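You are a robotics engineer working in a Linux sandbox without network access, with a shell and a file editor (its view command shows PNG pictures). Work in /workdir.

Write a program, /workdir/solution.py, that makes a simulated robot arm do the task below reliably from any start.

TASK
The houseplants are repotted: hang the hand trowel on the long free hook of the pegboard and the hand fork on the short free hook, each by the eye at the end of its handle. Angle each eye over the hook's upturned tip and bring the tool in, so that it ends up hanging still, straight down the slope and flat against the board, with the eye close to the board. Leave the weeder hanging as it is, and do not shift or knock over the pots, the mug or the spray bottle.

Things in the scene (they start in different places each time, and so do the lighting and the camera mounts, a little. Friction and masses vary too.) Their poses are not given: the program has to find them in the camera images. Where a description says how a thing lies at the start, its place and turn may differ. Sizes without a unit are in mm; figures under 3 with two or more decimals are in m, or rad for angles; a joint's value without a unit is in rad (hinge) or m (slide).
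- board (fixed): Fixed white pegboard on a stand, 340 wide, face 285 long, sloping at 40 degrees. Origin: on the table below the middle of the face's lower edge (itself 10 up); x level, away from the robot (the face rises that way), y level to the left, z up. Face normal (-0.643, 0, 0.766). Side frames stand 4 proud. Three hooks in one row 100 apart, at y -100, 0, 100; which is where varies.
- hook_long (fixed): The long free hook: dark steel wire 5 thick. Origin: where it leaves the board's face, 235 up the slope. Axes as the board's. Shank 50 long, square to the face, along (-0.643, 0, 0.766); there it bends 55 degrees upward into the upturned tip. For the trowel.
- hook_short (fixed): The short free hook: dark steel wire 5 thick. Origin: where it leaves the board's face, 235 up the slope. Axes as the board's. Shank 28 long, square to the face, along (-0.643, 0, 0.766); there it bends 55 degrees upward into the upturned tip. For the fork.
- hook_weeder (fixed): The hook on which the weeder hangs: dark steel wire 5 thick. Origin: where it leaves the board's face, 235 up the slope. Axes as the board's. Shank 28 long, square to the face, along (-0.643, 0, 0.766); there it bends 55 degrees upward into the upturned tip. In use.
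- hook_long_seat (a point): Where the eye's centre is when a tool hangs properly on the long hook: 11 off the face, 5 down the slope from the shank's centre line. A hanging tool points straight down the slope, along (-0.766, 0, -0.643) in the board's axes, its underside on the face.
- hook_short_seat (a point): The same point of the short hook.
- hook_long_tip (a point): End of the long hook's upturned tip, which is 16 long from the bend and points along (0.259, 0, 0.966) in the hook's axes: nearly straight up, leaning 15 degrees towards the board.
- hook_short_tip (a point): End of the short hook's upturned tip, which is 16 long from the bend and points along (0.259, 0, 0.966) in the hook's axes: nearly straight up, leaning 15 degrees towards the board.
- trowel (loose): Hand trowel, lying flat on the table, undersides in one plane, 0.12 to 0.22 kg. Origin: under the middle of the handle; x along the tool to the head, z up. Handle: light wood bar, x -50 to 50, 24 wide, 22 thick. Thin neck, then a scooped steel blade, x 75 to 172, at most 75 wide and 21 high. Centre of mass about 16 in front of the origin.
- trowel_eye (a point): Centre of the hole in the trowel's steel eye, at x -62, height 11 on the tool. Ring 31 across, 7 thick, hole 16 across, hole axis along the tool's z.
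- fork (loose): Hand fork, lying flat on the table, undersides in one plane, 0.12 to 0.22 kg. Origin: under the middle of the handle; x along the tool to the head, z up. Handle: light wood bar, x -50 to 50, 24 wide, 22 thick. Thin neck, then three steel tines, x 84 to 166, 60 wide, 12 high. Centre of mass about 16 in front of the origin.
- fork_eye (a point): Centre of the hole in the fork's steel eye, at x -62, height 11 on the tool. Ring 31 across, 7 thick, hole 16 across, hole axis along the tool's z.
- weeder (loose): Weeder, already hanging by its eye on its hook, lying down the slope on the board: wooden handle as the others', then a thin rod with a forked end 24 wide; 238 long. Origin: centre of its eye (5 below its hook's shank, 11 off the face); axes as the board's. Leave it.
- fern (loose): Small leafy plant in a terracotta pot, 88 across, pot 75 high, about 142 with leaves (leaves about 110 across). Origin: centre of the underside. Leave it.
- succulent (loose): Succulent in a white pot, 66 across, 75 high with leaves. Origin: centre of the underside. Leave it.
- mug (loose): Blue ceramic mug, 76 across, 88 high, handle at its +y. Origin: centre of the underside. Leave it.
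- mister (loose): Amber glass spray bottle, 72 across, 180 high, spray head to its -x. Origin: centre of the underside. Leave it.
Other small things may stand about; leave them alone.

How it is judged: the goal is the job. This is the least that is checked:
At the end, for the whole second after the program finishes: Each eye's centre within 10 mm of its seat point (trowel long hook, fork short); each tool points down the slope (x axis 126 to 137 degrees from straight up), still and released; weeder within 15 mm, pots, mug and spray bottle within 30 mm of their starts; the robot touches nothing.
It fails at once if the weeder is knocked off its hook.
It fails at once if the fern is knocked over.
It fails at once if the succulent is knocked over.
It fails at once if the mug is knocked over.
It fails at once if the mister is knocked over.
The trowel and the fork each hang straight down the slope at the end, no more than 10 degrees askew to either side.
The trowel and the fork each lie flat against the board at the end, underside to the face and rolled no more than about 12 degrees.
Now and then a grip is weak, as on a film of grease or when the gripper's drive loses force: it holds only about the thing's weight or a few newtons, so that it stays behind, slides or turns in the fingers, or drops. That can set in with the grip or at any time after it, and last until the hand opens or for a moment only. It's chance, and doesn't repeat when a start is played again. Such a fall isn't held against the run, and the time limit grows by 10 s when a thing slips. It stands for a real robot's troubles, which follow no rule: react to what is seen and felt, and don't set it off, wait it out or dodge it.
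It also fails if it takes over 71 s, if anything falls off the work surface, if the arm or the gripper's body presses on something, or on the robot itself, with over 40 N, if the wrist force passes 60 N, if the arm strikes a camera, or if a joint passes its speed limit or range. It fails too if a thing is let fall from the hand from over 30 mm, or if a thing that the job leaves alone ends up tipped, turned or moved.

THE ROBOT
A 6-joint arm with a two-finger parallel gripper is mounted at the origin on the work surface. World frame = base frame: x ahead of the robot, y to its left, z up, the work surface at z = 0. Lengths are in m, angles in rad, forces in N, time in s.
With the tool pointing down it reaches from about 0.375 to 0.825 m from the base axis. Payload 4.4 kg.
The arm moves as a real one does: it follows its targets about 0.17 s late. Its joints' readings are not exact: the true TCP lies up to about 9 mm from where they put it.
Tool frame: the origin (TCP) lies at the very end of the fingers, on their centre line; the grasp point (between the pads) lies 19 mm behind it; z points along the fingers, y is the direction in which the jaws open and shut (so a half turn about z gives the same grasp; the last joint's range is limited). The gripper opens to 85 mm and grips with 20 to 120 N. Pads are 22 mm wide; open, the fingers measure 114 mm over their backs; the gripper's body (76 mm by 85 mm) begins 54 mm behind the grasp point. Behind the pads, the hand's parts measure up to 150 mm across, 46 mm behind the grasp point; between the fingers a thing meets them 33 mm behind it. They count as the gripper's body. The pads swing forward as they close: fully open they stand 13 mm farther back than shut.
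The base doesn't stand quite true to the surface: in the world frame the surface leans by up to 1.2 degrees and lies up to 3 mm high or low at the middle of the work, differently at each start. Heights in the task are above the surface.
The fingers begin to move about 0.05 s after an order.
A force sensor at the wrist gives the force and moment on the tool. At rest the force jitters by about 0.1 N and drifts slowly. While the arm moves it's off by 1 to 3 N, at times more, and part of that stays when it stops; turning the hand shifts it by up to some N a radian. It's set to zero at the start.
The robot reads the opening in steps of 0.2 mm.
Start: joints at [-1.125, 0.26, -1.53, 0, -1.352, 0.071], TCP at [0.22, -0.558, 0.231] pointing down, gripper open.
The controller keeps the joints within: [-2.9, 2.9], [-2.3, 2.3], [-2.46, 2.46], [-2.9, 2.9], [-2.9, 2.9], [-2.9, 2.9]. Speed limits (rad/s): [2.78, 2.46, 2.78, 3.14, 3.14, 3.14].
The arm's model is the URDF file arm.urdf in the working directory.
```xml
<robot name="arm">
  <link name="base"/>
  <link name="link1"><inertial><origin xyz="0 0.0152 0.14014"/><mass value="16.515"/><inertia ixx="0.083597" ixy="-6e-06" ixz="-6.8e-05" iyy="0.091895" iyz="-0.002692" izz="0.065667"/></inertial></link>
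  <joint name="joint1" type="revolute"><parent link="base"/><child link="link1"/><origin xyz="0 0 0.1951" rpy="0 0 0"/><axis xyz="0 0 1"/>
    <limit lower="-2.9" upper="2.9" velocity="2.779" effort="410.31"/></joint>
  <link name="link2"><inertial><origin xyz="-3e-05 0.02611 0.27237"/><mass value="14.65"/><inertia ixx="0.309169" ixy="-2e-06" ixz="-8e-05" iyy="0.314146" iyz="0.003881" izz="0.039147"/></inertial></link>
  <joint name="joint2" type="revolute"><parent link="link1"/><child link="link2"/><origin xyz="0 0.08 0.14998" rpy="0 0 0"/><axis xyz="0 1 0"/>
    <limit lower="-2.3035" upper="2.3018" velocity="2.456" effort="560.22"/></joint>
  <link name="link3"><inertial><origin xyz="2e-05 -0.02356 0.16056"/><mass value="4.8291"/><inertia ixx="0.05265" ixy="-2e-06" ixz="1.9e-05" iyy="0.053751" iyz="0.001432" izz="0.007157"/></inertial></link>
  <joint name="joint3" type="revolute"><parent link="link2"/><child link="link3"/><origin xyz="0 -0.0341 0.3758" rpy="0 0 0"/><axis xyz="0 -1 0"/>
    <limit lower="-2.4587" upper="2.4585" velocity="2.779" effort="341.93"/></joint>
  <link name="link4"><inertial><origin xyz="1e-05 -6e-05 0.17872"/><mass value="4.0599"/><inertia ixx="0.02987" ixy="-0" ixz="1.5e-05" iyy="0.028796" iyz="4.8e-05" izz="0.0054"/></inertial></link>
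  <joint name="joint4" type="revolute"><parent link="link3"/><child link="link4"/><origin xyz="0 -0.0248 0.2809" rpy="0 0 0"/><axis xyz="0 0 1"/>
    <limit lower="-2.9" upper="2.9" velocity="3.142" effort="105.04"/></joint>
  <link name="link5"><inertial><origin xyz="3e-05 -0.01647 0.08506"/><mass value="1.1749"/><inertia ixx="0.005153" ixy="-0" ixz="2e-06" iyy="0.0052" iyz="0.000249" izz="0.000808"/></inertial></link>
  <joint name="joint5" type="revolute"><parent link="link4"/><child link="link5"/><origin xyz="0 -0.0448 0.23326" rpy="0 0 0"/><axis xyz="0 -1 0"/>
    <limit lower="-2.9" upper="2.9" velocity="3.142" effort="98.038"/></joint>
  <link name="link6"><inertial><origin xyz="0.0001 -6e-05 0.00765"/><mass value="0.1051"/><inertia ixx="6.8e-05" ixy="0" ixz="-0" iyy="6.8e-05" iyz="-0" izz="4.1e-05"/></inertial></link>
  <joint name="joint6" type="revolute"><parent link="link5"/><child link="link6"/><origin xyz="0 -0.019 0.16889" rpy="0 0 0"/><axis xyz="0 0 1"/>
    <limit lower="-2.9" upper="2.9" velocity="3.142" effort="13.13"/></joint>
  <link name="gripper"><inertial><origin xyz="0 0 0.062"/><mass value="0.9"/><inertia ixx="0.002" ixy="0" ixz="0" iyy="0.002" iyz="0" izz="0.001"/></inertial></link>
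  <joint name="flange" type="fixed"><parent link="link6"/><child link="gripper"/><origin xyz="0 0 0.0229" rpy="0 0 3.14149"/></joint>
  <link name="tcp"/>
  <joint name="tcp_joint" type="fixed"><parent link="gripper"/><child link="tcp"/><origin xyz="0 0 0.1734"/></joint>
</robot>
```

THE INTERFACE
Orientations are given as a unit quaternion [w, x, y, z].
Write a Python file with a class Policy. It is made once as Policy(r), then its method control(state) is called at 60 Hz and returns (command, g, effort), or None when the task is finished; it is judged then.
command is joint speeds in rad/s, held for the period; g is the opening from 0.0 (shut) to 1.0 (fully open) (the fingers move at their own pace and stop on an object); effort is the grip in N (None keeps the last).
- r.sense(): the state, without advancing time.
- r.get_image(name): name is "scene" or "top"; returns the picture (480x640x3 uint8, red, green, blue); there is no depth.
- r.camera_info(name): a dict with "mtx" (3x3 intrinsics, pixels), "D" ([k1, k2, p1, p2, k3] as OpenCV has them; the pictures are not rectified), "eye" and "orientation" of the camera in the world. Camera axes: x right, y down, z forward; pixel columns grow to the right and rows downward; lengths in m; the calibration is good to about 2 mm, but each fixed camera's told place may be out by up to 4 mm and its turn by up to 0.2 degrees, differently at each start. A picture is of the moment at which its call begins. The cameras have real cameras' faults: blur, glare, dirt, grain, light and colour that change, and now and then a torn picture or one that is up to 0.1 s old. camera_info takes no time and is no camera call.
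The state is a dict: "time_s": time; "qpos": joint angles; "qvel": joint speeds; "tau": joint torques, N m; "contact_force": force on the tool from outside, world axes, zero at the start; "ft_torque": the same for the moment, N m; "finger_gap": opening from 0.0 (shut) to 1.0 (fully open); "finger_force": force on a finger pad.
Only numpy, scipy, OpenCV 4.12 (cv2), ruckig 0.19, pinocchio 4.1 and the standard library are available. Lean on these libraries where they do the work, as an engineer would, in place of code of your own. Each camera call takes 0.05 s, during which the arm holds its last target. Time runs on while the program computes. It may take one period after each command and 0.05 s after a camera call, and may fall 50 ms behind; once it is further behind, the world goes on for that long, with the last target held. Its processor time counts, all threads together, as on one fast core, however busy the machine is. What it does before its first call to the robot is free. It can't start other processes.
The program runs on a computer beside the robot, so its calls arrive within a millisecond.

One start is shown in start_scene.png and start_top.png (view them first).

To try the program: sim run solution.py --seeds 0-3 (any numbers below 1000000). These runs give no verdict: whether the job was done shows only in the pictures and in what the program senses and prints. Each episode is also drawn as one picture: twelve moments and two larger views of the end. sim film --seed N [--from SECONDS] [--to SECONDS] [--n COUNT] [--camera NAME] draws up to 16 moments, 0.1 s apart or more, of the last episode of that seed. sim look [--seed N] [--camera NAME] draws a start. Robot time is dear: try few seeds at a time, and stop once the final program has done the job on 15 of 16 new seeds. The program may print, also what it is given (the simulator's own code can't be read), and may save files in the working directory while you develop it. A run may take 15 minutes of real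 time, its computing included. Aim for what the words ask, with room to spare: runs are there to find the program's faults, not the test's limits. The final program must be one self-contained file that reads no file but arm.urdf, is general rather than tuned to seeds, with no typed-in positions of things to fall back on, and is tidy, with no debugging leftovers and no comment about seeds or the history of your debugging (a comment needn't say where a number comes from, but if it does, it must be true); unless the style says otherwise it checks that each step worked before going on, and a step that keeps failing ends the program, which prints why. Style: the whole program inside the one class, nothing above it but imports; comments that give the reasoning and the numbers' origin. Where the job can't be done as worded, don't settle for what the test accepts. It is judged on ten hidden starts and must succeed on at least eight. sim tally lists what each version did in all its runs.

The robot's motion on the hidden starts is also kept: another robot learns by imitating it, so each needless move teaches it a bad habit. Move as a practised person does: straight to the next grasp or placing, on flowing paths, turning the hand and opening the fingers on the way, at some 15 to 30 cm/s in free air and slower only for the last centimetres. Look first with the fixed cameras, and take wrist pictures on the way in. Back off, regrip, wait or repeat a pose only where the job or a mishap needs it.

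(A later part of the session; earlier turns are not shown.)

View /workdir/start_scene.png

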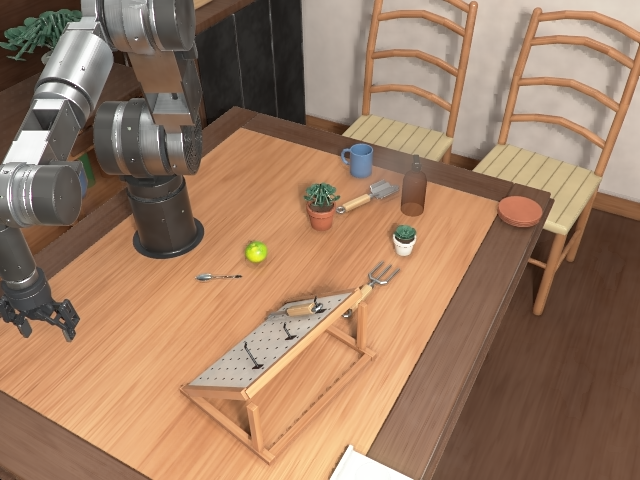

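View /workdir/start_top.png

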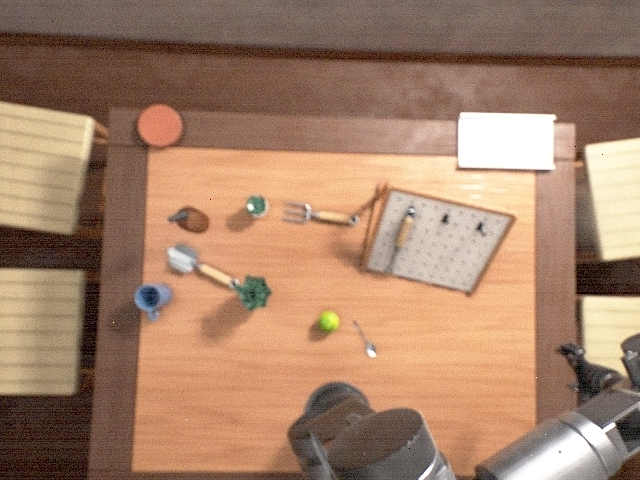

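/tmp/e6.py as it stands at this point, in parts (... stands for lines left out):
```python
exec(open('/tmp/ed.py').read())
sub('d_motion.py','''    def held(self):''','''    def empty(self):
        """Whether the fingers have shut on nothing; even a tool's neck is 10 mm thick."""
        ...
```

```bash
cd /workdir; export OMP_NUM_THREADS=1; cat > dev/post.py <<'EOF'
from kv import *
for f in sys.argv[1:]:
    d,p=restore(f'data/run_{f}.pkl');L=d['L'];F=np.array([np.linalg.norm(l['contact_force']) for l in L])
    pk=[(round(L[i]['time_s'],1),L[i]['tag'],np.round(L[i]['contact_force']).tolist()) for i in range(5,len(L)-5) if F[i]>14 and F[i]==F[max(i-30,0):i+30].max()]
    k=d['kept'][-1];pics=setk(p,k,d);old=p.bystanders;p.bystanders={};p.x=d['kept'][0]['x'];
    b0={c:v.astype('f') for c,v in d['kept'][0]['backdrop'].items()}
    p.find_bystanders({c:p.colours(v) for c,v in pics.items()})
    print(f,pk,{n:np.round(1000*(p.bystanders[n]-old[n])).tolist() for n in old})
EOF
python3 dev/post.py 43377 44761 40997 44039 41484 44365
```

```text
43377 [(28.9, '', [1.0, -0.0, 16.0])] {'fern': [0.0, -0.0], 'succulent': [-0.0, -0.0], 'mug': [-2.0, -0.0], 'mister': [0.0, -2.0]}
44761 [(8.6, '', [-2.0, 1.0, 31.0]), (25.7, '', [-7.0, 5.0, 12.0])] {'fern': [0.0, -4.0], 'succulent': [0.0, -0.0], 'mug': [0.0, -0.0], 'mister': [0.0, -0.0]}
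40997 [(7.5, '', [-3.0, 4.0, 39.0]), (15.0, 'tug', [-7.0, 5.0, 14.0]), (15.7, '', [-1.0, -1.0, 18.0])] {'fern': [-4.0, -2.0], 'succulent': [-0.0, 0.0], 'mug': [-0.0, 3.0], 'mister': [1.0, 0.0]}
44039 [(8.3, '', [-8.0, 6.0, 36.0])] {'fern': [-4.0, -2.0], 'succulent': [-0.0, 0.0], 'mug': [2.0, -2.0], 'mister': [-0.0, 2.0]}
41484 [(8.3, '', [2.0, 3.0, 18.0]), (34.5, '', [-3.0, -3.0, 15.0])] {'fern': [-6.0, 14.0], 'succulent': [-2.0, -0.0], 'mug': [-2.0, -24.0], 'mister': [0.0, 2.0]}
44365 [(22.4, '', [2.0, -2.0, 15.0])] {'fern': [-4.0, 2.0], 'succulent': [0.0, 0.0], 'mug': [4.0, -12.0], 'mister': [0.0, 0.0]}
```

```bash
cd /workdir; export OMP_NUM_THREADS=1; python3 - <<'EOF'
import sys;sys.path.insert(0,'dev')
from kv import *
for f,t in ((40997,7.5),(44039,8.3)):
    d,p=restore(f'data/run_{f}.pkl');p.x=d['x']*0+p.x
    for l in d['L']:
        if t-1.0<l['time_s']<t+.25 and (l['time_s']>t-.15 or round(l['time_s']*60)%4==0): print('%.2f'%l['time_s'],'z %.2f tz %.2f'%(1000*p.frame('hand',q=l['qpos'])[2,3],1000*p.frame('hand',q=l['target'])[2,3]),np.round(l['contact_force'],1))
rows=[]
for f in (44761,40997,44039,41484):
    d,p=restore(f'data/run_{f}.pkl');k=d['kept'][-1];pics=setk(p,k,d);row=[]
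    for c in p.CAMERAS:
        u,v=p.pixels(c,p.apply(np.linalg.inv(p.frame(c)),(*p.bystanders['fern'],.08))).astype(int)
        a,b=p.bare[c],pics[c];r=14
        m=cv2.matchTemplate(b[v-r-4:v+r+4,u-r-4:u+r+4],a[v-r:v+r,u-r:u+r],cv2.TM_CCOEFF_NORMED);m=cv2.resize(m,None,fx=9,fy=9,interpolation=cv2.INTER_CUBIC);print(f,c,(np.array(np.unravel_index(m.argmax(),m.shape))-40)/9,m.max())
        row+=[cv2.resize(np.clip(np.exp(i[v-30:v+30,u-30:u+30])-8,0,255).astype(np.uint8),None,fx=5,fy=5,interpolation=cv2.INTER_CUBIC)[...,::-1] for i in (a,b)]
    rows.append(np.hstack(row))
cv2.imwrite('pics/z.png',np.vstack(rows))
EOF
```

View /workdir/pics/z.png

```text
6.53 z -1.83 tz -3.40 [0.1 0.1 0.2]
6.59 z -2.22 tz -3.94 [-0.2  0.1 -0.4]
6.61 z -2.30 tz -4.07 [ 0.1 -0.   0.1]
6.67 z -2.64 tz -4.61 [ 0.   0.2 -0.1]
6.72 z -2.92 tz -5.01 [-0.   0.2 -0.5]
6.79 z -3.37 tz -5.54 [ 0.2 -0.1 -0.3]
6.81 z -3.50 tz -5.68 [ 0.4  0.4 -0.2]
6.88 z -4.06 tz -6.21 [0.  0.2 0.1]
6.92 z -4.50 tz -6.61 [ 0.1  0.2 -0.4]
6.99 z -5.12 tz -7.15 [ 0.4  0.1 -0.1]
7.01 z -5.27 tz -7.28 [ 0.3  0.4 -0.2]
7.08 z -5.86 tz -7.81 [ 0.  -0.1 -0.1]
7.12 z -6.27 tz -8.21 [-0.3  0.4  0.2]
7.19 z -6.79 tz -8.75 [0.5 0.7 0.2]
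7.21 z -6.92 tz -8.88 [ 0.2  0.4 -0.1]
7.28 z -7.42 tz -9.42 [ 0.   0.2 -0.3]
7.33 z -7.79 tz -9.82 [-0.1 -0.1  0. ]
7.36 z -8.04 tz -10.08 [-0.   0.2  0.1]
7.38 z -8.16 tz -10.22 [0.1 0.3 0. ]
7.39 z -8.29 tz -10.35 [0.1 0.3 0.1]
7.41 z -8.42 tz -10.48 [-0.   0.   0.1]
7.42 z -8.55 tz -10.62 [0.1 0.1 0. ]
7.44 z -8.67 tz -8.67 [-1.1  0.3  7.1]
7.46 z -8.73 tz 2.01 [-2.   1.  15.9]
7.47 z -8.81 tz 2.01 [-2.2  2.2 25.6]
7.49 z -8.86 tz 2.01 [-2.2  3.2 34. ]
7.51 z -8.88 tz 2.01 [-2.6  4.4 39. ]
7.53 z -8.87 tz 2.01 [-2.8  4.5 37. ]
7.54 z -8.84 tz 2.01 [-2.6  4.5 32.2]
7.56 z -8.77 tz 2.01 [-2.4  2.6 18.8]
7.58 z -8.59 tz 2.01 [-2.9  0.7  2.9]
7.59 z -8.28 tz 2.01 [ 0.4  0.4 -1.4]
7.61 z -7.85 tz 2.01 [ 0.6  0.7 -0.3]
7.62 z -7.41 tz 2.01 [-0.   0.2 -0.1]
7.64 z -6.87 tz 2.01 [ 0.2 -0.1 -0.4]
7.66 z -6.30 tz 2.01 [-0.5  0.5 -0.2]
7.67 z -5.71 tz 2.01 [-0.1  0.2 -0.3]
7.69 z -5.09 tz 2.01 [ 0.1  0.6 -0.5]
7.71 z -4.45 tz 2.01 [ 0.4  0.6 -0.6]
7.72 z -3.81 tz 2.01 [-0.2  0.2 -0.7]
7.74 z -3.18 tz 2.01 [ 0.   0.4 -0.1]
7.33 z -2.61 tz -4.37 [-0.1 -0.   0.4]
7.40 z -2.99 tz -4.90 [-0.1  0.3 -0.2]
7.47 z -3.47 tz -5.44 [-0.2 -0.2  0.1]
7.53 z -4.04 tz -5.97 [-0.3  0.1  0.4]
7.60 z -4.65 tz -6.50 [-0.1  0.  -0.4]
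7.67 z -5.26 tz -7.04 [ 0.2 -0.2  0.3]
7.73 z -5.84 tz -7.57 [-0.4 -0.1  0.6]
7.80 z -6.37 tz -8.10 [ 0.1  0.3 -0. ]
7.87 z -6.87 tz -8.64 [ 0.1  0.3 -0.2]
7.93 z -7.37 tz -9.17 [ 0.   0.2 -0.1]
8.00 z -7.85 tz -9.70 [-0.2  0.3 -0.1]
8.07 z -8.35 tz -10.24 [-0.3  0.1 -0.1]
8.13 z -8.86 tz -10.77 [-0.  -0.2 -0. ]
8.17 z -9.11 tz -11.04 [-0.1 -0.2  0.2]
8.18 z -9.26 tz -11.17 [ 0.1 -0.2 -0.1]
8.20 z -9.39 tz -11.31 [-0.  -0.  -0.1]
8.22 z -9.52 tz -11.44 [ 0.1  0.2 -0. ]
8.23 z -9.65 tz -11.57 [-0.2  0.2 -0.1]
8.25 z -9.79 tz -11.71 [-0.1 -0.3  0.2]
8.27 z -9.93 tz -11.84 [ 0.2 -0.1  0.1]
8.28 z -10.05 tz -10.05 [0.1 0.1 2.7]
8.30 z -10.13 tz 0.62 [-2.7 -0.3 14. ]
8.32 z -10.18 tz 0.62 [-5.6  3.1 24.3]
8.33 z -10.21 tz 0.62 [-7.8  5.3 32.3]
8.35 z -10.23 tz 0.62 [-8.2  5.6 35.5]
8.37 z -10.22 tz 0.62 [-8.1  5.7 34.3]
8.38 z -10.21 tz 0.62 [-7.9  5.8 32.3]
8.40 z -10.15 tz 0.62 [-7.3  5.1 21.8]
8.42 z -10.06 tz 0.62 [-4.5  2.8  4.9]
8.43 z -9.84 tz 0.62 [ 0.  -0.2 -0.3]
8.45 z -9.48 tz 0.62 [0.2 0.6 0.2]
8.47 z -9.11 tz 0.62 [ 0.  -0.1 -0.4]
8.48 z -8.69 tz 0.62 [-0.2 -0.5 -0.6]
8.50 z -8.21 tz 0.62 [-0.4  0.5 -0.5]
8.52 z -7.71 tz 0.62 [ 0.1  0.9 -0.4]
8.53 z -7.17 tz 0.62 [-0.4  0.6 -0.3]
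44761 scene [0. 0.] 0.61305815
44761 top [-0.222 -0.333] 0.7752222
40997 scene [ 0.111 -1.   ] 0.8783526
40997 top [0.667 0.444] 0.6134577
44039 scene [0. 0.] 0.89676225
44039 top [0. 0.] 0.9784091
41484 scene [0.    0.111] 0.5015825
41484 top [-0.333 -0.222] 0.62431157
```

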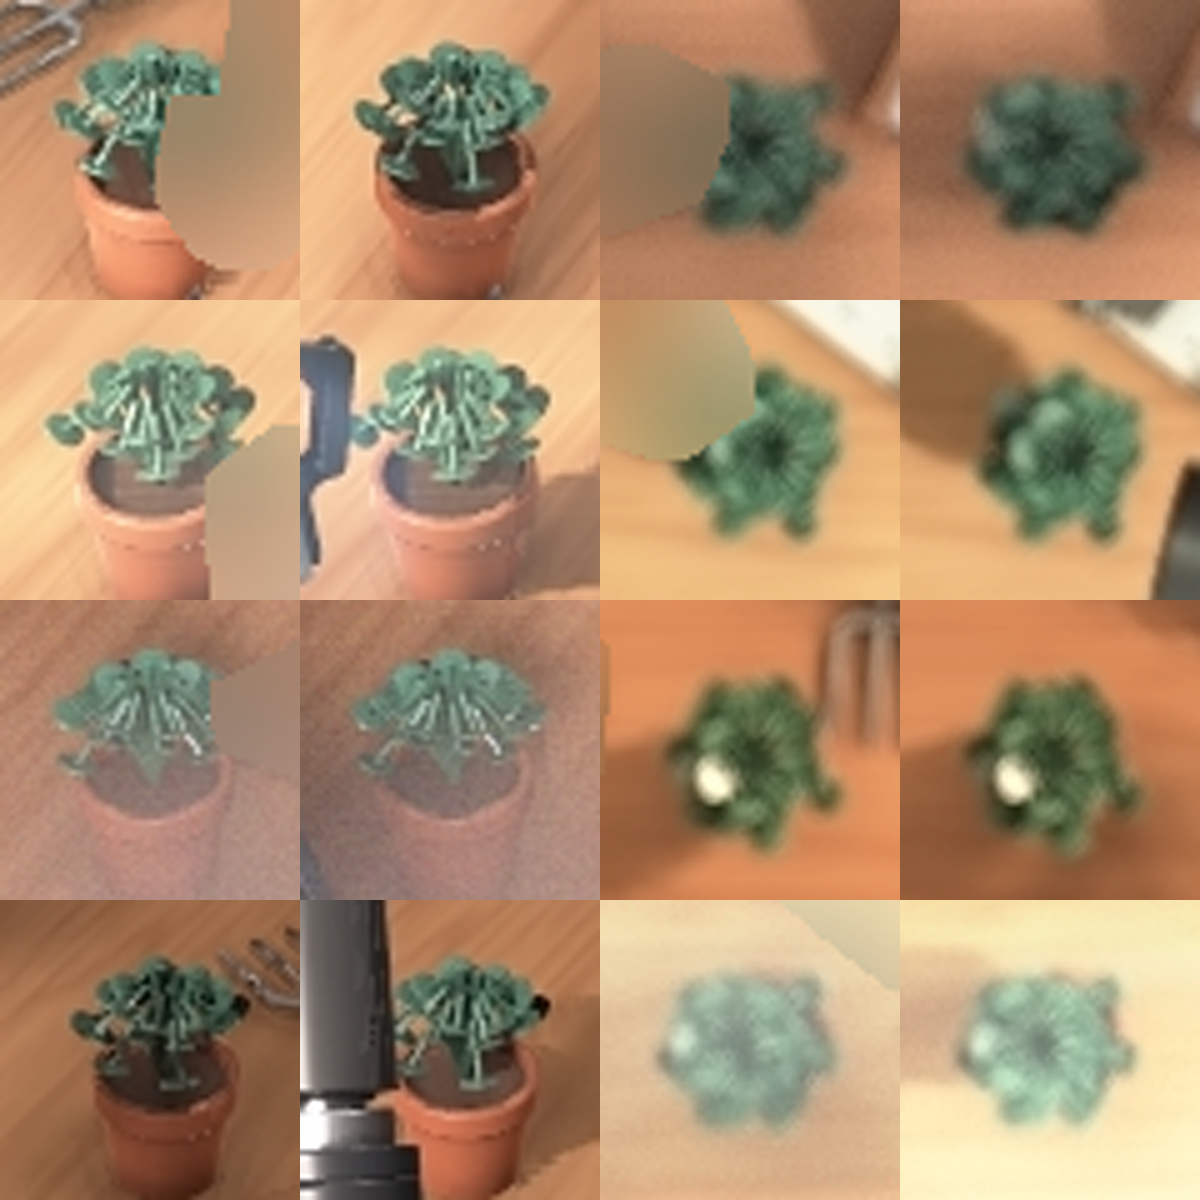

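```bash
cd /workdir; sed -i 's/fingers creep at 8 mm\/s/fingers creep at 6.5 mm\/s/; s/above + height + 4 \* doubt, 0.008)/above + height + 4 * doubt, 0.0065)/' src/f_job.py; dev/build.sh >/dev/null; awk 'length>100{print FNR": "$0}' solution.py; python3 -m pyflakes solution.py 2>&1 | head
```

```text
75:         # The offsets that the filter finds on average: this arm stands some 8 mm higher than it reads.
193:         return np.array([(radius * np.cos(a), radius * np.sin(a), z) for z in heights for a in turn])
222:                          bend + 16 * np.array([-np.sin(np.radians(55)), 0, np.cos(np.radians(55))])])
371:             return np.dstack([image[crop][..., 2] - image[crop][..., 0], blur(image[crop][..., 1], 1.0)])
408:             gain += np.sum(match @ np.linalg.inv(gram) * match, 2) / np.sum(changed[..., c][near] ** 2)
418:         probes = np.diag([0.0012] * 3 + [0.015] * 3)   # each moves the drawing by about half a pixel
505:         left, top, width, height = window = cv2.boundingRect(np.clip(at, 0, (639, 479)).astype(np.int32))
506:         paints = cv2.GaussianBlur(self.draw(camera, shape, T, window, False), (0, 0), self.BLUR[camera] / 2)
515:         return self.apply(self.frame("table"), np.dstack(np.broadcast_arrays(xs[:, None], ys, height)))
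538:                 a, b = [self.sample(c, images[c], places[:, None] + skin).mean(1) for c in self.CAMERAS]
553:         """Unlisted things over 30 mm across, of a hue that neither table nor steel nor glare has."""
634:             return np.where((x > -0.012) & (x < 0.22) & (abs(y) < 0.18), 0.01 + x * np.tan(self.SLOPE), 0)
657:             change[c] = np.minimum(np.linalg.norm((cv2.blur(d, (3, 3)) - around) * clear, axis=2), 1)
665:             (-95, 10), (-62, 30), (-25, 27), (15, 27), (55, 27), (100, 54), (145, 54), (190, 15))]) / 1000
667:         lit = changed(self.resting_poses(cells), body[3:6]) + changed(self.resting_poses(cells + (0, 0, np.pi / 2)), body[3:6])
669:         poses = self.resting_poses(np.vstack([cells + (0, 0, a) for a in np.radians(np.arange(0, 360, 7.5))]))
685:         wrong, right = [self.best_fit(name, [("table", T, self.LYING)], pictures, hidden, self.backdrop)
696:         neighbours = [1000 * self.apply(face, self.box((-10, 130), (other - 14, other + 14), (0, 22)) / 1000)
699:             guesses = [("face", seat @ self.pose(self.EYE, turn) @ self.pose(-self.EYE), self.HANGING)
716:         for name in self.HOOK_OF:   # the trowel first, since its blade also fills the fork's template
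816:         for s in self.profile(max(np.linalg.norm(change[:3]) / speed, np.linalg.norm(change[3:]) / 0.5), 0.25):
890:             tiers = [(37, 0, 35), (44, 35, 75), (radius, 80, height)] if name == "fern" else [(radius, 0, height)]
893:                 boxes.append((place @ self.pose(yaw=self.mug_handle), (0, 68), (-18, 18), (15, 78), 10))
900:         return [(np.linalg.inv(T @ self.pose(np.mean(sides, 1) / 1000)), np.ptp(sides, 1) / 2000, r / 1000)
931:         return q if arrived and np.all(np.abs(q) < self.JOINT_RANGE - spare) and q[4] < -0.2 - spare else None
983:         return first if room[:, 2:].min() > 0.002 + spare / 10 and room[:, :2].min() > -0.001 else None
1000:             room = self.clearance(poses, self.hand_balls(gap), obstacles[2:]).reshape(len(hands), -1).min(1)
1026:         """The nearest bare place on the table where the held tool can be laid and well regripped."""
1031:         places = self.box(np.arange(-0.4, 0.41, 0.025), np.arange(-0.4, 0.41, 0.025), (0, -0.4, 0.4, -0.8, 0.8))
1035:         clutter = cv2.dilate(np.float32(cv2.blur(np.abs(maps["grey"]), (5, 5)) > 0.35), np.ones((9, 9)))
1038:             spots = np.array([table @ self.pose((x, y, 0), a) @ np.linalg.inv(middle) for x, y, a in batch])
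1042:                           & (self.clearance(spots @ held, self.hand_balls(0.054), obstacles).min(1) > 0.012)
1043:                           & (self.clearance(spots @ self.grip(0.016, -0.14, False), self.hand_balls(0.064),
1068:         around = (point * (1, 1, 0) + np.vstack([self.drum(r, [0.02]) for r in (0.08, 0.16, 0.24)]))[None]
1076:                 hidden = sum(weight * self.sample(c, np.float32(self.cover(c, hulls, (0, 0, 640, 480), 0)), around).mean()
1151:             ways[:, :3] += np.hstack([veer, veer, s[0]]) / (veer[-1, 0] or 1, veer[-1, 0] or 1, 1) * out - s[2] * into
1167:         choices = [[np.array(d) * length for d in directions for length in np.arange(low, 0.3, 0.04)]
1226:         yield self.move_to(self.pose(up * (0.002 if touch is None else 0)) @ self.frame("hand", q=self.target))
1259:         hand, balls = self.frame("hand"), self.load_balls(0.024, name, np.linalg.inv(self.hand_on(name)))
1263:             poses = [self.pose(d * length) @ hand for d in ways_out for length in np.arange(0.02, 0.15, 0.02)]
1278:         self.reanchor(name, "table", flat, (1, 1, 0, 0, 0, 1), (0.002, 0.002, 0.0003, 0.003, 0.003, 0.02))
1295:         guesses = [("hand", pads @ self.pose(pitch=turn) @ np.linalg.inv(pads) @ np.linalg.inv(self.hand_on(name)),
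1301:         """Pass the eye over the tip, down the shank and into its seat, off the wire's line by `aim`.
1449:             if self.best_fit(name, [(*self.last_lay, self.LYING)], pictures, arm + self.scenery(), None, 0.6):
1454:                     if not self.best_fit(other, [(*self.resting(other), self.LYING)], pictures, hidden, None, 0.55):
solution.py:1502:45: undefined name 'name'
```

```bash
cd /workdir; cat > /tmp/e7.py <<'EOF'
exec(open('/tmp/ed.py').read())
A,B,C,D,E,F='a_head.py b_geom.py c_vision.py d_motion.py e_plan.py f_job.py'.split()
sub(A,"        # The offsets that the filter finds on average: this arm stands some 8 mm higher than it reads.","        # The offsets the filter found on average in trials: the hand is some 8 mm above its reading.")
sub(A,"in trials: the hand is some 8 mm above its reading.","in trials: the hand is about 8 mm higher\n        # than it reads.")
sub(B,"        return np.array([(radius * np.cos(a), radius * np.sin(a), z) for z in heights for a in turn])","        return np.array([(radius * np.cos(a), radius * np.sin(a), z)\n                         for z in heights for a in turn])")
sub(B,'''        bend = np.array([0, y, self.SHANK[hook]])
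        return np.array([(0, y, 0), bend,
                         bend + 16 * np.array([-np.sin(np.radians(55)), 0, np.cos(np.radians(55))])])''','''        bend, angle = np.array([0, y, self.SHANK[hook]]), np.radians(55)
        return np.array([(0, y, 0), bend, bend + 16 * np.array([-np.sin(angle), 0, np.cos(angle)])])''')
sub(C,"            return np.dstack([image[crop][..., 2] - image[crop][..., 0], blur(image[crop][..., 1], 1.0)])","            part = image[crop]\n            return np.dstack([part[..., 2] - part[..., 0], blur(part[..., 1], 1.0)])")
sub(C,"            gain += np.sum(match @ np.linalg.inv(gram) * match, 2) / np.sum(changed[..., c][near] ** 2)","            gain += (np.sum(match @ np.linalg.inv(gram) * match, 2)\n                     / np.sum(changed[..., c][near] ** 2))")
sub(C,"        probes = np.diag([0.0012] * 3 + [0.015] * 3)   # each moves the drawing by about half a pixel","        # Then refine it, coarse to sharp. Each probe moves the drawing by about half a pixel.\n        probes = np.diag([0.0012] * 3 + [0.015] * 3)")
sub(C,'''        left, top, width, height = window = cv2.boundingRect(np.clip(at, 0, (639, 479)).astype(np.int32))
        paints = cv2.GaussianBlur(self.draw(camera, shape, T, window, False), (0, 0), self.BLUR[camera] / 2)
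''','''        window = cv2.boundingRect(np.clip(at, 0, (639, 479)).astype(np.int32))
        left, top, width, height = window
        paints = self.draw(camera, shape, T, window, False)
        paints = cv2.GaussianBlur(paints, (0, 0), self.BLUR[camera] / 2)
''')
sub(C,'''        return self.apply(self.frame("table"), np.dstack(np.broadcast_arrays(xs[:, None], ys, height)))''','''        points = np.dstack(np.broadcast_arrays(xs[:, None], ys, height))
        return self.apply(self.frame("table"), points)''')
sub(C,"places[:, None] + skin).mean(1) for c in self.CAMERAS]","places[:, None] + skin).mean(1)\n                        for c in self.CAMERAS]")
sub(C,"Unlisted things over 30 mm across, of a hue that neither table nor steel nor glare has.","Unlisted things over 30 mm across, told from table, steel and glare by their hue.")
sub(C,"            return np.where((x > -0.012) & (x < 0.22) & (abs(y) < 0.18), 0.01 + x * np.tan(self.SLOPE), 0)","            on_board = (x > -0.012) & (x < 0.22) & (abs(y) < 0.18)\n            return np.where(on_board, 0.01 + x * np.tan(self.SLOPE), 0)")
between(C,'''            clear = np.float32(~self.cover(c, arm''','''        scores = changed(poses, body)''','''            clear = np.float32(~self.cover(c, arm, self.WHOLE, 3))[..., None]
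            around = cv2.blur(d * clear, (41, 41)) / (cv2.blur(clear, (41, 41))[..., None] + 1e-3)
            d = (cv2.blur(d, (3, 3)) - around) * clear
            change[c] = np.minimum(np.linalg.norm(d, axis=2), 1)

        def changed(poses, points):
            world = (self.frame("table") @ poses)[:, :3] @ np.c_[points, np.ones(len(points))].T
            return sum(self.sample(c, change[c], world.transpose(0, 2, 1)).mean(1) for c in change)

        # The right pose has change on the tool's body and none just beside it.
        body = self.tool_balls(name)[:, :3]
        rim = ((-95, 10), (-62, 30), (-25, 27), (15, 27), (55, 27), (100, 54), (145, 54), (190, 15))
        beside = np.array([(x, s * y, 11) for s in (-1, 1) for x, y in rim]) / 1000
        cells = self.table_grid(0.008, 0).reshape(-1, 3) * (1, 1, 0)
        lit = sum(changed(self.resting_poses(cells + (0, 0, a)), body[3:6]) for a in (0, np.pi / 2))
        cells, yaws = cells[np.argsort(-lit)[:600]], np.radians(np.arange(0, 360, 7.5))
        poses = self.resting_poses(np.vstack([cells + (0, 0, yaw) for yaw in yaws]))
''')
sub(C,'''        wrong, right = [self.best_fit(name, [("table", T, self.LYING)], pictures, hidden, self.backdrop)
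                        for T in (overturned, flat)]''','''        wrong, right = [
            self.best_fit(name, [("table", T, self.LYING)], pictures, hidden, self.backdrop)
            for T in (overturned, flat)]''')
between(C,'''        neighbours = [1000''','''            if self.best_fit(name, guesses, pictures, arm + neigh''','''        handle = self.box((-10, 130), (-14, 14), (0, 22))
        neighbours = [1000 * self.apply(face, (handle + (0, other, 0)) / 1000)
                      for other in self.hook_y.values() if other != y]
        for turns in ((0,), (-0.2, 0.2, -0.4, 0.4)):
            swung = [seat @ self.pose(self.EYE, turn) @ self.pose(-self.EYE) for turn in turns]
            guesses = [("face", T, self.HANGING) for T in swung]
''')
sub(C,"# the trowel first, since its blade also fills the fork's template","# the trowel first: its blade also fills the fork's template")
sub(C,"(0, 0, *image.shape[1::-1]), 4)","self.WHOLE, 4)")
sub(C,"(0, 0, *image.shape[::-1]), 1)","self.WHOLE, 1)")
sub(C,"(0, 0, *grey.shape[::-1]), 0)","self.WHOLE, 0)")
sub(C,"(0, 0, 640, 480), 3)","self.WHOLE, 3)")
sub(C,"    def survey(self):\n",'    def survey(self):\n        """Find everything from the start pose, in which the arm hides none of it."""\n')
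sub(A,'''    HOOK_OF =''','''    WHOLE = (0, 0, 640, 480)   # the whole picture as a window
    HOOK_OF =''')
sub(D,"        for s in self.profile(max(np.linalg.norm(change[:3]) / speed, np.linalg.norm(change[3:]) / 0.5), 0.25):","        duration = max(np.linalg.norm(change[:3]) / speed, np.linalg.norm(change[3:]) / 0.5)\n        for s in self.profile(duration, 0.25):")
sub(E,'''            # The fern's pot tapers and is narrower than its leaves.
            tiers = [(37, 0, 35), (44, 35, 75), (radius, 80, height)] if name == "fern" else [(radius, 0, height)]
''','''            tiers = [(radius, 0, height)]
            if name == "fern":   # its pot tapers and is narrower than its leaves
                tiers = [(37, 0, 35), (44, 35, 75), (radius, 80, height)]
''')
sub(E,'''                boxes.append((place @ self.pose(yaw=self.mug_handle), (0, 68), (-18, 18), (15, 78), 10))''','''                turned = place @ self.pose(yaw=self.mug_handle)
                boxes.append((turned, (0, 68), (-18, 18), (15, 78), 10))''')
sub(E,'''        return [(np.linalg.inv(T @ self.pose(np.mean(sides, 1) / 1000)), np.ptp(sides, 1) / 2000, r / 1000)
                for T, *sides, r in boxes]''','''        return [(np.linalg.inv(T @ self.pose(np.mean(sides, 1) / 1000)),
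                 np.ptp(sides, 1) / 2000, r / 1000) for T, *sides, r in boxes]''')
sub(E,'''        # Joint 5 near zero is the wrist's singularity.
        return q if arrived and np.all(np.abs(q) < self.JOINT_RANGE - spare) and q[4] < -0.2 - spare else None''','''        singular = q[4] > -0.2 - spare   # the wrist is, with joint 5 near zero
        in_range = np.all(np.abs(q) < self.JOINT_RANGE - spare)
        return q if arrived and in_range and not singular else None''')
sub(E,'''        return first if room[:, 2:].min() > 0.002 + spare / 10 and room[:, :2].min() > -0.001 else None''','''        free = room[:, 2:].min() > 0.002 + spare / 10 and room[:, :2].min() > -0.001
        return first if free else None''')
sub(E,'''obstacles[2:]).reshape(len(hands), -1).min(1)
''','''obstacles[2:])
            room = room.reshape(len(hands), -1).min(1)
''')
between(E,'    def choose_spot','    def choose_lean','''    def choose_spot(self, name):
        """Joint readings just above the nearest bare place at which to regrip the held tool."""
        now, held = self.frame(name), self.hand_on(name)
        table, middle = self.frame("table"), self.pose((0.016, 0, 0))
        centre, yaw = (now @ middle)[:2, 3], np.arctan2(now[1, 0], now[0, 0])
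        shifts = np.arange(-0.4, 0.41, 0.025)
        places = self.box(shifts, shifts, (0, -0.4, 0.4, -0.8, 0.8))
        places = places[np.argsort(np.linalg.norm(places * (1, 1, 0.08), axis=1))] + (*centre, yaw)
        places = places[abs(np.hypot(places[:, 0], places[:, 1]) - 0.57) < 0.14]   # in easy reach
        grey = np.abs(self.colours(self.backdrop["top"])["grey"])
        taken = cv2.dilate(np.float32(cv2.blur(grey, (5, 5)) > 0.35), np.ones((9, 9)))
        obstacles, balls = self.obstacles(name)[1:], self.tool_balls(name)
        regrip = self.grip(0.016, -0.14, False)

        def room(poses, balls):
            return self.clearance(poses, balls, obstacles).min(1)

        for batch in np.array_split(places, 20):
            spots = [table @ self.pose((x, y, 0), a) for x, y, a in batch] @ np.linalg.inv(middle)
            under = np.array([self.apply(spot, balls[:, :3]) for spot in spots])
            free = ((self.sample("top", taken, under).max(1) == 0) & (room(spots, balls) > 0.02)
                    & (room(spots @ held, self.hand_balls(0.054)) > 0.012)
                    & (room(spots @ regrip, self.hand_balls(0.064)) > 0.02))
            for spot in spots[free]:
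                q = self.reach(self.pose(0.009 * table[:3, 2]) @ spot @ held, self.target)
                if q is not None and self.choose_grip(name, spot, True):
                    return q
        raise self.Failure(f"there is no free place to lay the {name} down")

''')
sub(E,'''        around = (point * (1, 1, 0) + np.vstack([self.drum(r, [0.02]) for r in (0.08, 0.16, 0.24)]))[None]''','''        around = point * (1, 1, 0) + np.array([self.drum(r, [0.02]) for r in (0.08, 0.16, 0.24)])''')
sub(E,'''                hidden = sum(weight * self.sample(c, np.float32(self.cover(c, hulls, (0, 0, 640, 480), 0)), around).mean()
                             for c, weight in (("top", 1.0), ("scene", 0.4)))
                options.append((hidden + 0.25 * abs(q[0] - self.target[0]), q))''','''                cost = 0.25 * abs(q[0] - self.target[0])
                for camera, weight in (("top", 1.0), ("scene", 0.4)):
                    hidden = np.float32(self.cover(camera, hulls, self.WHOLE, 0))
                    cost += weight * self.sample(camera, hidden, around).mean()
                options.append((cost, q))''')
sub(E,'''            ways[:, :3] += np.hstack([veer, veer, s[0]]) / (veer[-1, 0] or 1, veer[-1, 0] or 1, 1) * out - s[2] * into''','''            veer /= veer[-1, 0] or 1
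            ways[:, :3] += np.hstack([veer, veer, s[0]]) * out - s[2] * into''')
sub(E,'''        choices = [[np.array(d) * length for d in directions for length in np.arange(low, 0.3, 0.04)]''','''        choices = [[np.array(d) * far for d in directions for far in np.arange(low, 0.3, 0.04)]''')
sub(E,'''            across = last - first + np.r_[into - out, 0, 0, 0, 0]
''','''            across = last - first + np.r_[into - out, 0, 0, 0, 0]
            # Top speeds: 0.2 to 0.3 m/s, 1.5 rad/s of spin and 0.7 rad/s for the other turns.
''')
sub(F,'''        yield self.move_to(self.pose(up * (0.002 if touch is None else 0)) @ self.frame("hand", q=self.target))''','''        rise = 0.002 if touch is None else 0.0
        yield self.move_to(self.pose(rise * up) @ self.frame("hand", q=self.target))''')
sub(F,'''        hand, balls = self.frame("hand"), self.load_balls(0.024, name, np.linalg.inv(self.hand_on(name)))''','''        hand, balls = self.frame("hand"), self.load_balls(name)''')
sub(E,'''    def load_balls(self, gap, name=None, in_hand=None):
        balls = self.hand_balls(gap)
        if name is None:
            return balls
        tool = self.tool_balls(name)
        return np.vstack([balls, np.c_[self.apply(in_hand, tool[:, :3]), tool[:, 3]]])''','''    def load_balls(self, name):
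        """The hand together with the tool that it holds."""
        tool = self.tool_balls(name)
        tool[:, :3] = self.apply(np.linalg.inv(self.hand_on(name)), tool[:, :3])
        return np.vstack([self.hand_balls(0.024), tool])''')
sub(F,'''            poses = [self.pose(d * length) @ hand for d in ways_out for length in np.arange(0.02, 0.15, 0.02)]''','''            poses = [self.pose(d * 0.02 * k) @ hand for d in ways_out for k in range(1, 8)]''')
sub(F,'''(1, 1, 0, 0, 0, 1), (0.002,''','''(1, 1, 0, 0, 0, 1),\n                      (0.002,''')
sub(F,'''        guesses = [("hand", pads @ self.pose(pitch=turn) @ np.linalg.inv(pads) @ np.linalg.inv(self.hand_on(name)),
                    (0.008, 0.001, 0.005, 0.02, 0.1, 0.015)) for turn in np.arange(-0.8, 0.81, 0.2)]
        quality = self.best_fit(name, guesses, pictures, hidden, self.backdrop, 0.5)
''','''        on_pads = np.linalg.inv(self.hand_on(name) @ pads)
        doubt = (0.008, 0.001, 0.005, 0.02, 0.1, 0.015)
        guesses = [("hand", pads @ self.pose(pitch=turn) @ on_pads, doubt)
                   for turn in np.arange(-0.8, 0.81, 0.2)]
        quality = self.best_fit(name, guesses, pictures, hidden, self.backdrop, 0.5)
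''')
sub(F,"Pass the eye over the tip, down the shank and into its seat, off the wire's line by `aim`.","Pass the eye over the tip, down the shank and into its seat, on a line shifted by `aim`.")
sub(F,'''            if self.best_fit(name, [(*self.last_lay, self.LYING)], pictures, arm + self.scenery(), None, 0.6):
''','''            if self.lies_at(name, self.last_lay, pictures, arm):
''')
sub(F,'''                hidden = arm + self.scenery() + self.hulls_of(name)
                for other in set(self.anchor) - {name} - self.hung:   # it may have been struck
                    if not self.best_fit(other, [(*self.resting(other), self.LYING)], pictures, hidden, None, 0.55):
                        self.find_on_table(other, pictures, self.colours(pictures["top"]), hidden)
''','''                hidden = arm + self.hulls_of(name)
                for other in set(self.anchor) - {name} - self.hung:   # it may have been struck
                    if not self.lies_at(other, self.resting(other), pictures, hidden):
                        self.find_on_table(other, pictures, self.colours(pictures["top"]),
                                           hidden + self.scenery())
''')
sub(C,'''    def resting_poses''','''    def lies_at(self, name, place, pictures, hidden):
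        """Whether a tool is seen about where it was (frame, pose).

        In trials one that was there scored over 0.7 and an empty place under 0.1.
        """
        guesses = [(*place, self.LYING)]
        return self.best_fit(name, guesses, pictures, hidden + self.scenery(), None, 0.6) > 0

    def resting_poses''')
sub(F,"setbacks, troubled = 0, False","name, setbacks, troubled = None, 0, False")
sub(F,'''        yield from self.glide(self.pose((0, 0, 0.06) - 0.03 * hand[:3, 2]) @ hand, 0.2)
        yield from self.settle()''','''        if hand[2, 3] < 0.25:   # higher than that, it is clear of the hooks already
            yield from self.glide(self.pose((0, 0, 0.06) - 0.03 * hand[:3, 2]) @ hand, 0.2)
            yield from self.settle()''')
sub(F,'''    def hang(self, name):
''','''    def hang(self, name):
        """Carry the held tool to its hook, look, and thread it, with up to three tries."""
''')
sub(F,'''    def resting(self, name):
''','''    def resting(self, name):
        """The frame that a tool rests in, and its pose there."""
''')
sub(F,'''    def job(self):
''','''    def job(self):
        """Hang each tool, then check both in the pictures. The fifth setback ends the attempt."""
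''')
sub(F,'''        self.hung.add(name)
        yield from self.wait(0.25)''','''        self.hung.add(name)
        print(f"The {name} is on its hook at {self.state['time_s']:.1f} s.")
        yield from self.wait(0.25)''')
EOF
python3 /tmp/e7.py; dev/build.sh;  awk 'length>100{print FNR": "$0}' solution.py; python3 -m pyflakes solution.py; sed -i 's/b=p.load_balls(gap or .024,n,n and np.linalg.inv(p.hand_on(n)))/b=p.load_balls(n) if n else p.hand_balls(gap)/' dev/plan2.py; export OMP_NUM_THREADS=1; python3 dev/plan2.py "(6,14,18,20)"; sed -n '/the job$/,$p' solution.py
```

```text
1565 solution.py
6 [3.7s viol0 min18@15 v0.23] [2.5s viol0 min9@4 v0.48] FETCH x22 tilt-0 gap0.064 [3.4s viol4 min18@17 v0.28] [1.2s viol4 min25@13 v0.12] moved [ 0.02 -0.01 -0.  ] t0.04 [1.4s viol0 min18@17 v0.15] [3.9s viol3 min9@5 v0.31]
14 FETCH x16 tilt-0 gap0.064 [4.7s viol0 min18@16 v0.26] [1.4s viol1 min29@14 v0.28] moved [ 0.    0.01 -0.4 ] t0.13 [3.3s viol0 min18@16 v0.47] [3.6s viol0 min9@4 v0.43] [2.4s viol1 min18@18 v0.35] [3.7s viol25 min-2@8 v0.27]
18 FETCH x-29 tilt-32 gap0.064 [4.3s viol4 min8@9 v0.34] [2.9s viol4 min11@11 v0.19] moved [ 0.17 -0.25 -0.  ] t0.11 [1.9s viol0 min18@16 v0.35] [3.4s viol0 min9@4 v0.29] [3.2s viol5 min18@18 v0.27] [3.6s viol0 min9@5 v0.24]
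20 FETCH x37 tilt48 gap0.064 [4.8s viol2 min13@16 v0.30] [1.2s viol0 min36@10 v0.12] moved [ 0.02 -0.05 -0.  ] t0.05 [3.0s viol4 min18@15 v0.34] [3.1s viol0 min9@4 v0.27] [2.4s viol3 min18@17 v0.42] [3.0s viol0 min9@5 v0.28]
    # ---------------------------------------------------------------- the job

    def reanchor(self, name, parent, nominal, kept, sigma):
        """Let a tool rest in another frame. `kept` marks the offsets that carry over."""
        part = self.STATE[name]
        value, H = self.linearise(lambda x: np.array(kept) * self.difference(
            self.frame(parent, x) @ nominal, self.frame(name, x)))
        F = np.eye(len(self.x))
        F[part] = H
        self.x[part], self.P = value, F @ self.P @ F.T
        self.P[part, part] += np.diag(np.square(sigma))
        self.anchor[name] = (parent, nominal)

    def pick(self, name, grip, gap, q):
        """Go to a lying tool and close the fingers on its handle."""
        up, self.last_lay = self.frame(name)[:3, 2], self.resting(name)
        corners = self.box((-0.011, 0.011), (-gap / 2 - 0.004, gap / 2 + 0.004), [-self.swing(gap)])

        def tip_height(x, q):
            hand = np.linalg.inv(self.frame(name, x)) @ self.frame("hand", x, q)
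            return self.apply(hand, corners)[:, 2].min()

        # The surface is as hard as the arm (100 N/mm), so as far as its height is in doubt the
        # fingers creep at 6.5 mm/s. If the doubt is too large for a good grip they feel for it.
        height, H = self.linearise(lambda x: tip_height(x, q))
        height, doubt = height.item(), np.sqrt((H @ self.P @ H.T).item())
        blind = doubt < 0.0018 or name in self.propped
        above = max(0.003 + 3 * doubt - height, 0.003)
        hand = self.pose(above * up) @ self.frame(name) @ grip
        exits, entries = [-self.frame("hand")[:3, 2], (0, 0, 1)], [-hand[:3, 2], up]
        route = self.route(self.solve(hand, q), self.hand_balls(gap), exits, entries, (0.04, 0.05))
        yield from self.travel(route, gap)
        yield from self.wait(0.2)
        touch = yield from self.feel(-up, above if blind else above + height + 4 * doubt, 0.0065)
        if touch is not None:
            if tip_height(self.x, touch) > 0.005 + 3 * doubt:
                yield from self.back_off(0.03)
                raise self.Mishap("the fingers met something above the surface")
            if name not in self.propped:
                self.observe(lambda x: tip_height(x, touch), [0.0006])
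            back = self.pose(height * up) @ self.frame("hand", q=touch)
            for _ in range(15):   # at once, since joint friction delays every reversal
                yield self.move_to(back)
        elif not blind:
            raise self.Mishap("the fingers did not find the surface")

        # The pads swing forward as they close and would press the handle into the surface, unless
        # the arm is already on its way up, as it is after a touch.
        self.opening, self.effort = 0.0, 20.0
        rise = 0.002 if touch is None else 0.0
        yield self.move_to(self.pose(rise * up) @ self.frame("hand", q=self.target))
        self.renew_backdrop(name, gap)
        for _ in range(40):
            before = self.gap()
            yield self.command(self.target)
            if self.gap() < 0.03 and before - self.gap() < 0.0003:
                break
        if not 0.019 < self.gap() < 0.029:
            self.opening = gap / 0.085
            yield from self.wait(0.3)
            raise self.Mishap("the fingers did not close on the handle")
        # The jaws centre and square the handle; its place along them and its pitch carry over.
        self.reanchor(name, "hand", np.linalg.inv(grip), (1, 0, 1, 0, 1, 0),
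                      (0.002, 0.001, 0.0015, 0.02, 0.02, 0.015))
        self.x[self.STATE[name]][2] -= 0.0015   # it is seen to sit this much lower, on average
        self.propped.discard(name)

    def renew_backdrop(self, name, gap):
        """While the fingers close, picture the scene as it will look behind the carried tool."""
        backdrop = {}
        for camera, picture in self.backdrop.items():
            if self.hung:   # what the arm hides now is taken from the older picture
                arm = self.arm_hulls(self.state["qpos"], gap)
                picture = picture + self.paint_out(camera, self.picture(camera) - picture, arm)
            backdrop[camera] = self.paint_out(camera, picture, self.hulls_of(name))
        self.backdrop = backdrop

    def hand_on(self, name):
        """The hand's pose on the held tool."""
        return np.linalg.inv(self.frame(name)) @ self.frame("hand")

    def carry(self, name, goal):
        """Take the held tool to joint readings `goal`, veering away from what overhangs it."""
        hand, balls = self.frame("hand"), self.load_balls(name)
        exits, obstacles = [np.array((0, 0, 1.0))], self.obstacles()[1:]
        for slant in (0.2, 0.45, 0.8):
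            ways_out = [self.pose(yaw=a, pitch=slant)[:3, 2] for a in np.arange(0, 6.2, np.pi / 6)]
            poses = [self.pose(d * 0.02 * k) @ hand for d in ways_out for k in range(1, 8)]
            room = self.clearance(poses, balls, obstacles).reshape(len(ways_out), -1).min(1)
            exits.append(ways_out[room.argmax()])
        route = self.route(goal, balls, exits, [(0, 0, 1)], (0.03, 0.02))
        yield from self.travel(route)

    def lay_down(self, name):
        """Lay the held tool on a free part of the table and let go."""
        yield from self.carry(name, self.choose_spot(name))
        # The route ends 9 mm up. In a light grip the handle gives if it meets the table early.
        self.effort = 20.0
        yield from self.wait(0.2)
        yield from self.feel(-self.frame("table")[:3, 2], 0.005, 0.01)
        on_table = np.linalg.inv(self.frame("table")) @ self.frame(name)
        flat = self.pose((*on_table[:2, 3], 0), np.arctan2(on_table[1, 0], on_table[0, 0]))
        self.reanchor(name, "table", flat, (1, 1, 0, 0, 0, 1),
                      (0.002, 0.002, 0.0003, 0.003, 0.003, 0.02))
        self.opening, self.last_lay = 0.054 / 0.085, ("table", flat)
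        yield from self.wait(0.3)

    def look_at_held(self, name):
        """Measure the held tool against the board. If it has moved in the fingers, find how."""
        pictures, hidden = self.look()
        before = self.x.copy(), self.P.copy()
        fits = [self.fit(c, pictures[c], name, self.shapes[name], hidden, self.backdrop[c])
                for c in self.CAMERAS]
        # With six degrees of freedom, a chi-square over 25 is no accident.
        surprised = any(fit and fit[0] > self.FIT_GOOD and fit[1] > 25 for fit in fits)
        if max(self.qualities(fits)) > 0.55 and not surprised:
            return True
        # Between the pads it can slide and turn about the line of the jaws.
        self.x, self.P = before
        pads = self.pose((0, 0, -0.008))
        on_pads = np.linalg.inv(self.hand_on(name) @ pads)
        doubt = (0.008, 0.001, 0.005, 0.02, 0.1, 0.015)
        guesses = [("hand", pads @ self.pose(pitch=turn) @ on_pads, doubt)
                   for turn in np.arange(-0.8, 0.81, 0.2)]
        quality = self.best_fit(name, guesses, pictures, hidden, self.backdrop, 0.5)
        return quality > 0

    def thread(self, name, lean, aim):
        """Pass the eye over the tip, down the shank and into its seat, on a line shifted by `aim`.

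        Returns None when the tool hangs. Otherwise it backs out and returns a better aim.
        """
        face, held = self.frame("face"), self.hand_on(name)
        end = self.travel_to_seat(name)
        hover = self.pose(aim) @ face @ self.threading(name, self.HOVER, lean) @ held
        # What the last look found is put right over the first 6 mm, or beforehand if it is much.
        if np.linalg.norm(self.difference(hover, self.frame("hand", q=self.target))[:3]) > 0.01:
            yield from self.glide(hover)
        offset = self.difference(hover, self.frame("hand", q=self.target))
        along_shank = (end - 0.006) / 1.8   # the hand takes 1.8 s to tilt
        pace = [(self.HOVER, 0.012), (self.HOVER + 0.003, 0.022), (0.004, 0.022),
                (0.01, along_shank), (end - 0.004, along_shank), (end, 0.012)]
        rest = felt = self.force()
        travel, patience, gone, given = self.HOVER, 1.0, [], aim.copy()
        while travel < end:
            tool = self.pose(given) @ face @ self.threading(name, travel, lean)
            behind = self.apply(self.frame(name), self.EYE) - self.apply(tool, self.EYE)
            felt = felt + 0.3 * (self.force() - felt)
            push = (felt - rest) @ tool[:3, :3]
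            # At the tip, an upward push means that the tool has come down on it.
            if push[2] > (2.5 if travel < 0.006 else 8) or np.linalg.norm(push) > 25:
                for hand in gone[::-1][9:]:   # the arm is 10 periods behind its target
                    yield self.move_to(hand)
                yield from self.settle()
                # Well above the ring only the handle's butt can meet the tip. The ring's round
                # section pushes towards the better place.
                away = np.array([1.0, 0]) if behind[2] - travel > 0.01 else push[:2]
                return aim + 0.003 * tool[:3, :2] @ away / max(np.linalg.norm(away), 1.0)
            # Give way to the wire, beyond the 3 N by which the moving sensor is off.
            excess = np.sign(push[:2]) * np.maximum(np.abs(push[:2]) - 3, 0)
            given += tool[:3, :2] @ excess * 0.002 * self.DT
            # The butt passes the tip 15 mm before the eye does; by then the arm must be on line.
            if -0.017 < travel < -0.008 and np.linalg.norm(behind[:2]) > 0.002 and patience > 0:
                patience -= self.DT
            else:
                travel += np.interp(travel, *zip(*pace)) * self.DT
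            fade = np.cos(np.pi / 2 * np.clip((travel - self.HOVER) / 0.006, 0, 1)) ** 2
            gone.append(tool @ held @ self.nudge(fade * offset))
            yield self.move_to(gone[-1])
        if (yield from self.seat(name)):
            return None
        yield from self.glide(gone[-1])
        for hand in gone[::-1]:
            yield self.move_to(hand)
        yield from self.settle()
        return aim

    def seat(self, name):
        """Draw the tool down the slope until the hook holds it, and only then let go."""
        face, y = self.frame("face"), self.hook_y[self.HOOK_OF[name]] / 1000
        yield from self.wait(0.15)
        touch = yield from self.feel(face[:3, 0], 0.013, 0.012)
        if touch is None:
            # A weak grip slides before the pull shows; then the pictures have to tell.
            if not self.look_at_held(name):
                return False
            eye = self.apply(np.linalg.inv(self.frame("face")) @ self.frame(name), self.EYE)
            if np.hypot(eye[0] - 0.002, eye[1] - y) > 0.007:
                return False
        self.opening = self.RELEASE_GAP / 0.085
        self.anchor[name] = ("face", self.seat_pose(name))
        self.reset(name, 0, self.HANGING)
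        self.hung.add(name)
        print(f"The {name} is on its hook at {self.state['time_s']:.1f} s.")
        yield from self.wait(0.25)
        return True

    def seat_pose(self, name):
        """A hanging tool in the face's frame: its eye is 5 mm down the slope from the shank."""
        return self.pose((0.005 - self.EYE[0], self.hook_y[self.HOOK_OF[name]] / 1000, 0))

    def hang(self, name):
        """Carry the held tool to its hook, look, and thread it, with up to three tries."""
        lean, q = self.choose_lean(name, self.hand_on(name)) or (None, None)
        if q is None:
            raise self.Mishap("it cannot be hung from this grip")
        yield from self.carry(name, q)
        yield from self.settle()
        aim = np.zeros(3)
        for _ in range(3):
            if not self.look_at_held(name):
                raise self.Mishap("it is not to be seen in the hand")
            yield self.command(self.target)
            if self.can_hang(name, self.hand_on(name), lean) is None:
                lean, _ = self.choose_lean(name, self.hand_on(name)) or (None, None)
                if lean is None:
                    raise self.Mishap("it has turned too far in the fingers")
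            aim = yield from self.thread(name, lean, aim)
            if aim is None:
                return
            part = self.STATE[name]   # the contact may have moved it in the fingers
            self.P[part, part] += np.diag(np.square((0.001, 0.0005, 0.001, 0.01, 0.04, 0.01)))
        raise self.Mishap("the eye did not go over the hook")

    def put_up(self, name):
        """Take a tool from where it lies to its hook."""
        choice = self.choose_grip(name, self.frame(name), True)
        if choice is None:
            # A pot beside the handle, or the range of joint 6, bars every grip from which it
            # could be hung: draw it out, or turn it, first.
            choice = self.choose_grip(name, self.frame(name), False)
            if choice is None:
                raise self.Failure(f"the hand has no room to take the {name}")
            yield from self.pick(name, *choice)
            yield from self.lay_down(name)
            choice = self.choose_grip(name, self.frame(name), True)
            if choice is None:
                raise self.Mishap("it still lies awkwardly")
        yield from self.pick(name, *choice)
        yield from self.hang(name)

    def look(self):
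        """Pictures from both cameras, and the hulls of the arm that is in them."""
        pictures = {c: self.picture(c) for c in self.CAMERAS}
        self.state = self.r.sense()
        return pictures, self.arm_hulls(self.state["qpos"], self.gap())

    def withdraw(self):
        """Lift the open hand off a hanging tool, between straight up and along the fingers."""
        hand = self.frame("hand", q=self.target)
        if hand[2, 3] < 0.25:   # higher than that, it is clear of the hooks already
            yield from self.glide(self.pose((0, 0, 0.06) - 0.03 * hand[:3, 2]) @ hand, 0.2)
            yield from self.settle()

    def relocate(self, name):
        """Find a tool that is not where it should be, moving the arm out of the way if need be."""
        if name in self.anchor:
            self.lost_at = self.frame(name)[:3, 3]
            del self.anchor[name]
        self.hung.discard(name)
        self.propped.discard(name)
        self.opening = self.RELEASE_GAP / 0.085
        yield from self.wait(0.3)
        seat = self.frame("face") @ self.seat_pose(name)
        near_hook, views = np.linalg.norm(self.lost_at - seat[:3, 3]) < 0.12, None
        # A first look from where the arm stands, then from one side, then, content with a poorer
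        # match, from the other.
        for side, least in ((None, None), (0, 0.62), (1, 0.52)):
            if side is not None:
                views = views or self.choose_views(self.lost_at)
                exits = [(0, 0, 1), -self.frame("hand")[:3, 2]]
                yield from self.travel(self.route(views[side], self.hand_balls(self.RELEASE_GAP),
                                                  exits, [(0, 0, 1)], (0.06, 0.0)))
                yield from self.settle()
            pictures, arm = self.look()
            if near_hook and self.find_hanging(name, pictures, arm) is not None:
                self.hung.add(name)
                return
            # Most often it has simply stayed behind.
            if self.lies_at(name, self.last_lay, pictures, arm):
                return
            if side is not None and self.find_fallen(name, pictures, arm, least):
                hidden = arm + self.hulls_of(name)
                for other in set(self.anchor) - {name} - self.hung:   # it may have been struck
                    if not self.lies_at(other, self.resting(other), pictures, hidden):
                        self.find_on_table(other, pictures, self.colours(pictures["top"]),
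                                           hidden + self.scenery())
                return
        raise self.Failure(f"the {name} is not to be found")

    def resting(self, name):
        """The frame that a tool rests in, and its pose there."""
        parent, nominal = self.anchor[name]
        return parent, nominal @ self.nudge(self.x[self.STATE[name]])

    def recover(self, name):
        """After a mishap, get the tool lying at a known place and the hand empty."""
        yield from self.brake()
        if self.held() and not self.empty():
            try:
                yield from self.lay_down(name)
            except self.Mishap:
                yield from self.brake()
                if not self.empty():
                    raise self.Failure(f"the {name} cannot be laid down") from None
        yield from self.relocate(name)

    def straighten(self, name):
        """Regrip a tool that hangs askew, turn it about its eye and seat it again."""
        choice = self.choose_grip(name, self.frame(name), True)
        if choice is None:
            raise self.Failure(f"the {name} hangs askew and cannot be gripped")
        yield from self.pick(name, *choice)
        self.hung.discard(name)
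        level = self.frame("face") @ self.threading(name, self.travel_to_seat(name))
        yield from self.glide(self.pose(0.002 * level[:3, 0]) @ level @ self.hand_on(name), 0.02)
        if not (yield from self.seat(name)):
            raise self.Failure(f"the {name} does not catch on its hook")

    def faulty(self):
        """A tool that the pictures show not to hang well, and whether it is on its hook."""
        pictures, arm = self.look()
        for name in self.HOOK_OF:
            found = self.find_hanging(name, pictures, arm)
            if found is None or found > np.radians(7):
                return name, found is not None
        return None, True

    def job(self):
        """Hang each tool, then check both in the pictures. The fifth setback ends the attempt."""
        self.survey()
        name, setbacks, troubled = None, 0, False
        while setbacks <= 4:
            try:
                if troubled:
                    yield from self.recover(name)
                    troubled = False
                for name in self.HOOK_OF:
                    if name not in self.hung:
                        yield from self.put_up(name)
                yield from self.withdraw()
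                name, on_hook = self.faulty()
                if name is None:
                    print(f"Both tools are seen to hang well at {self.state['time_s']:.1f} s.")
                    return
                if not on_hook:
                    raise self.Mishap("it is not seen on its hook")
                setbacks += 1
                yield from self.straighten(name)
            except self.Mishap as reason:
                setbacks, troubled = setbacks + 1, True
                print(f"Setback with the {name} at {self.state['time_s']:.1f} s: {reason}")
        yield from self.brake()
        raise self.Failure(f"too many setbacks, the last with the {name}")
```

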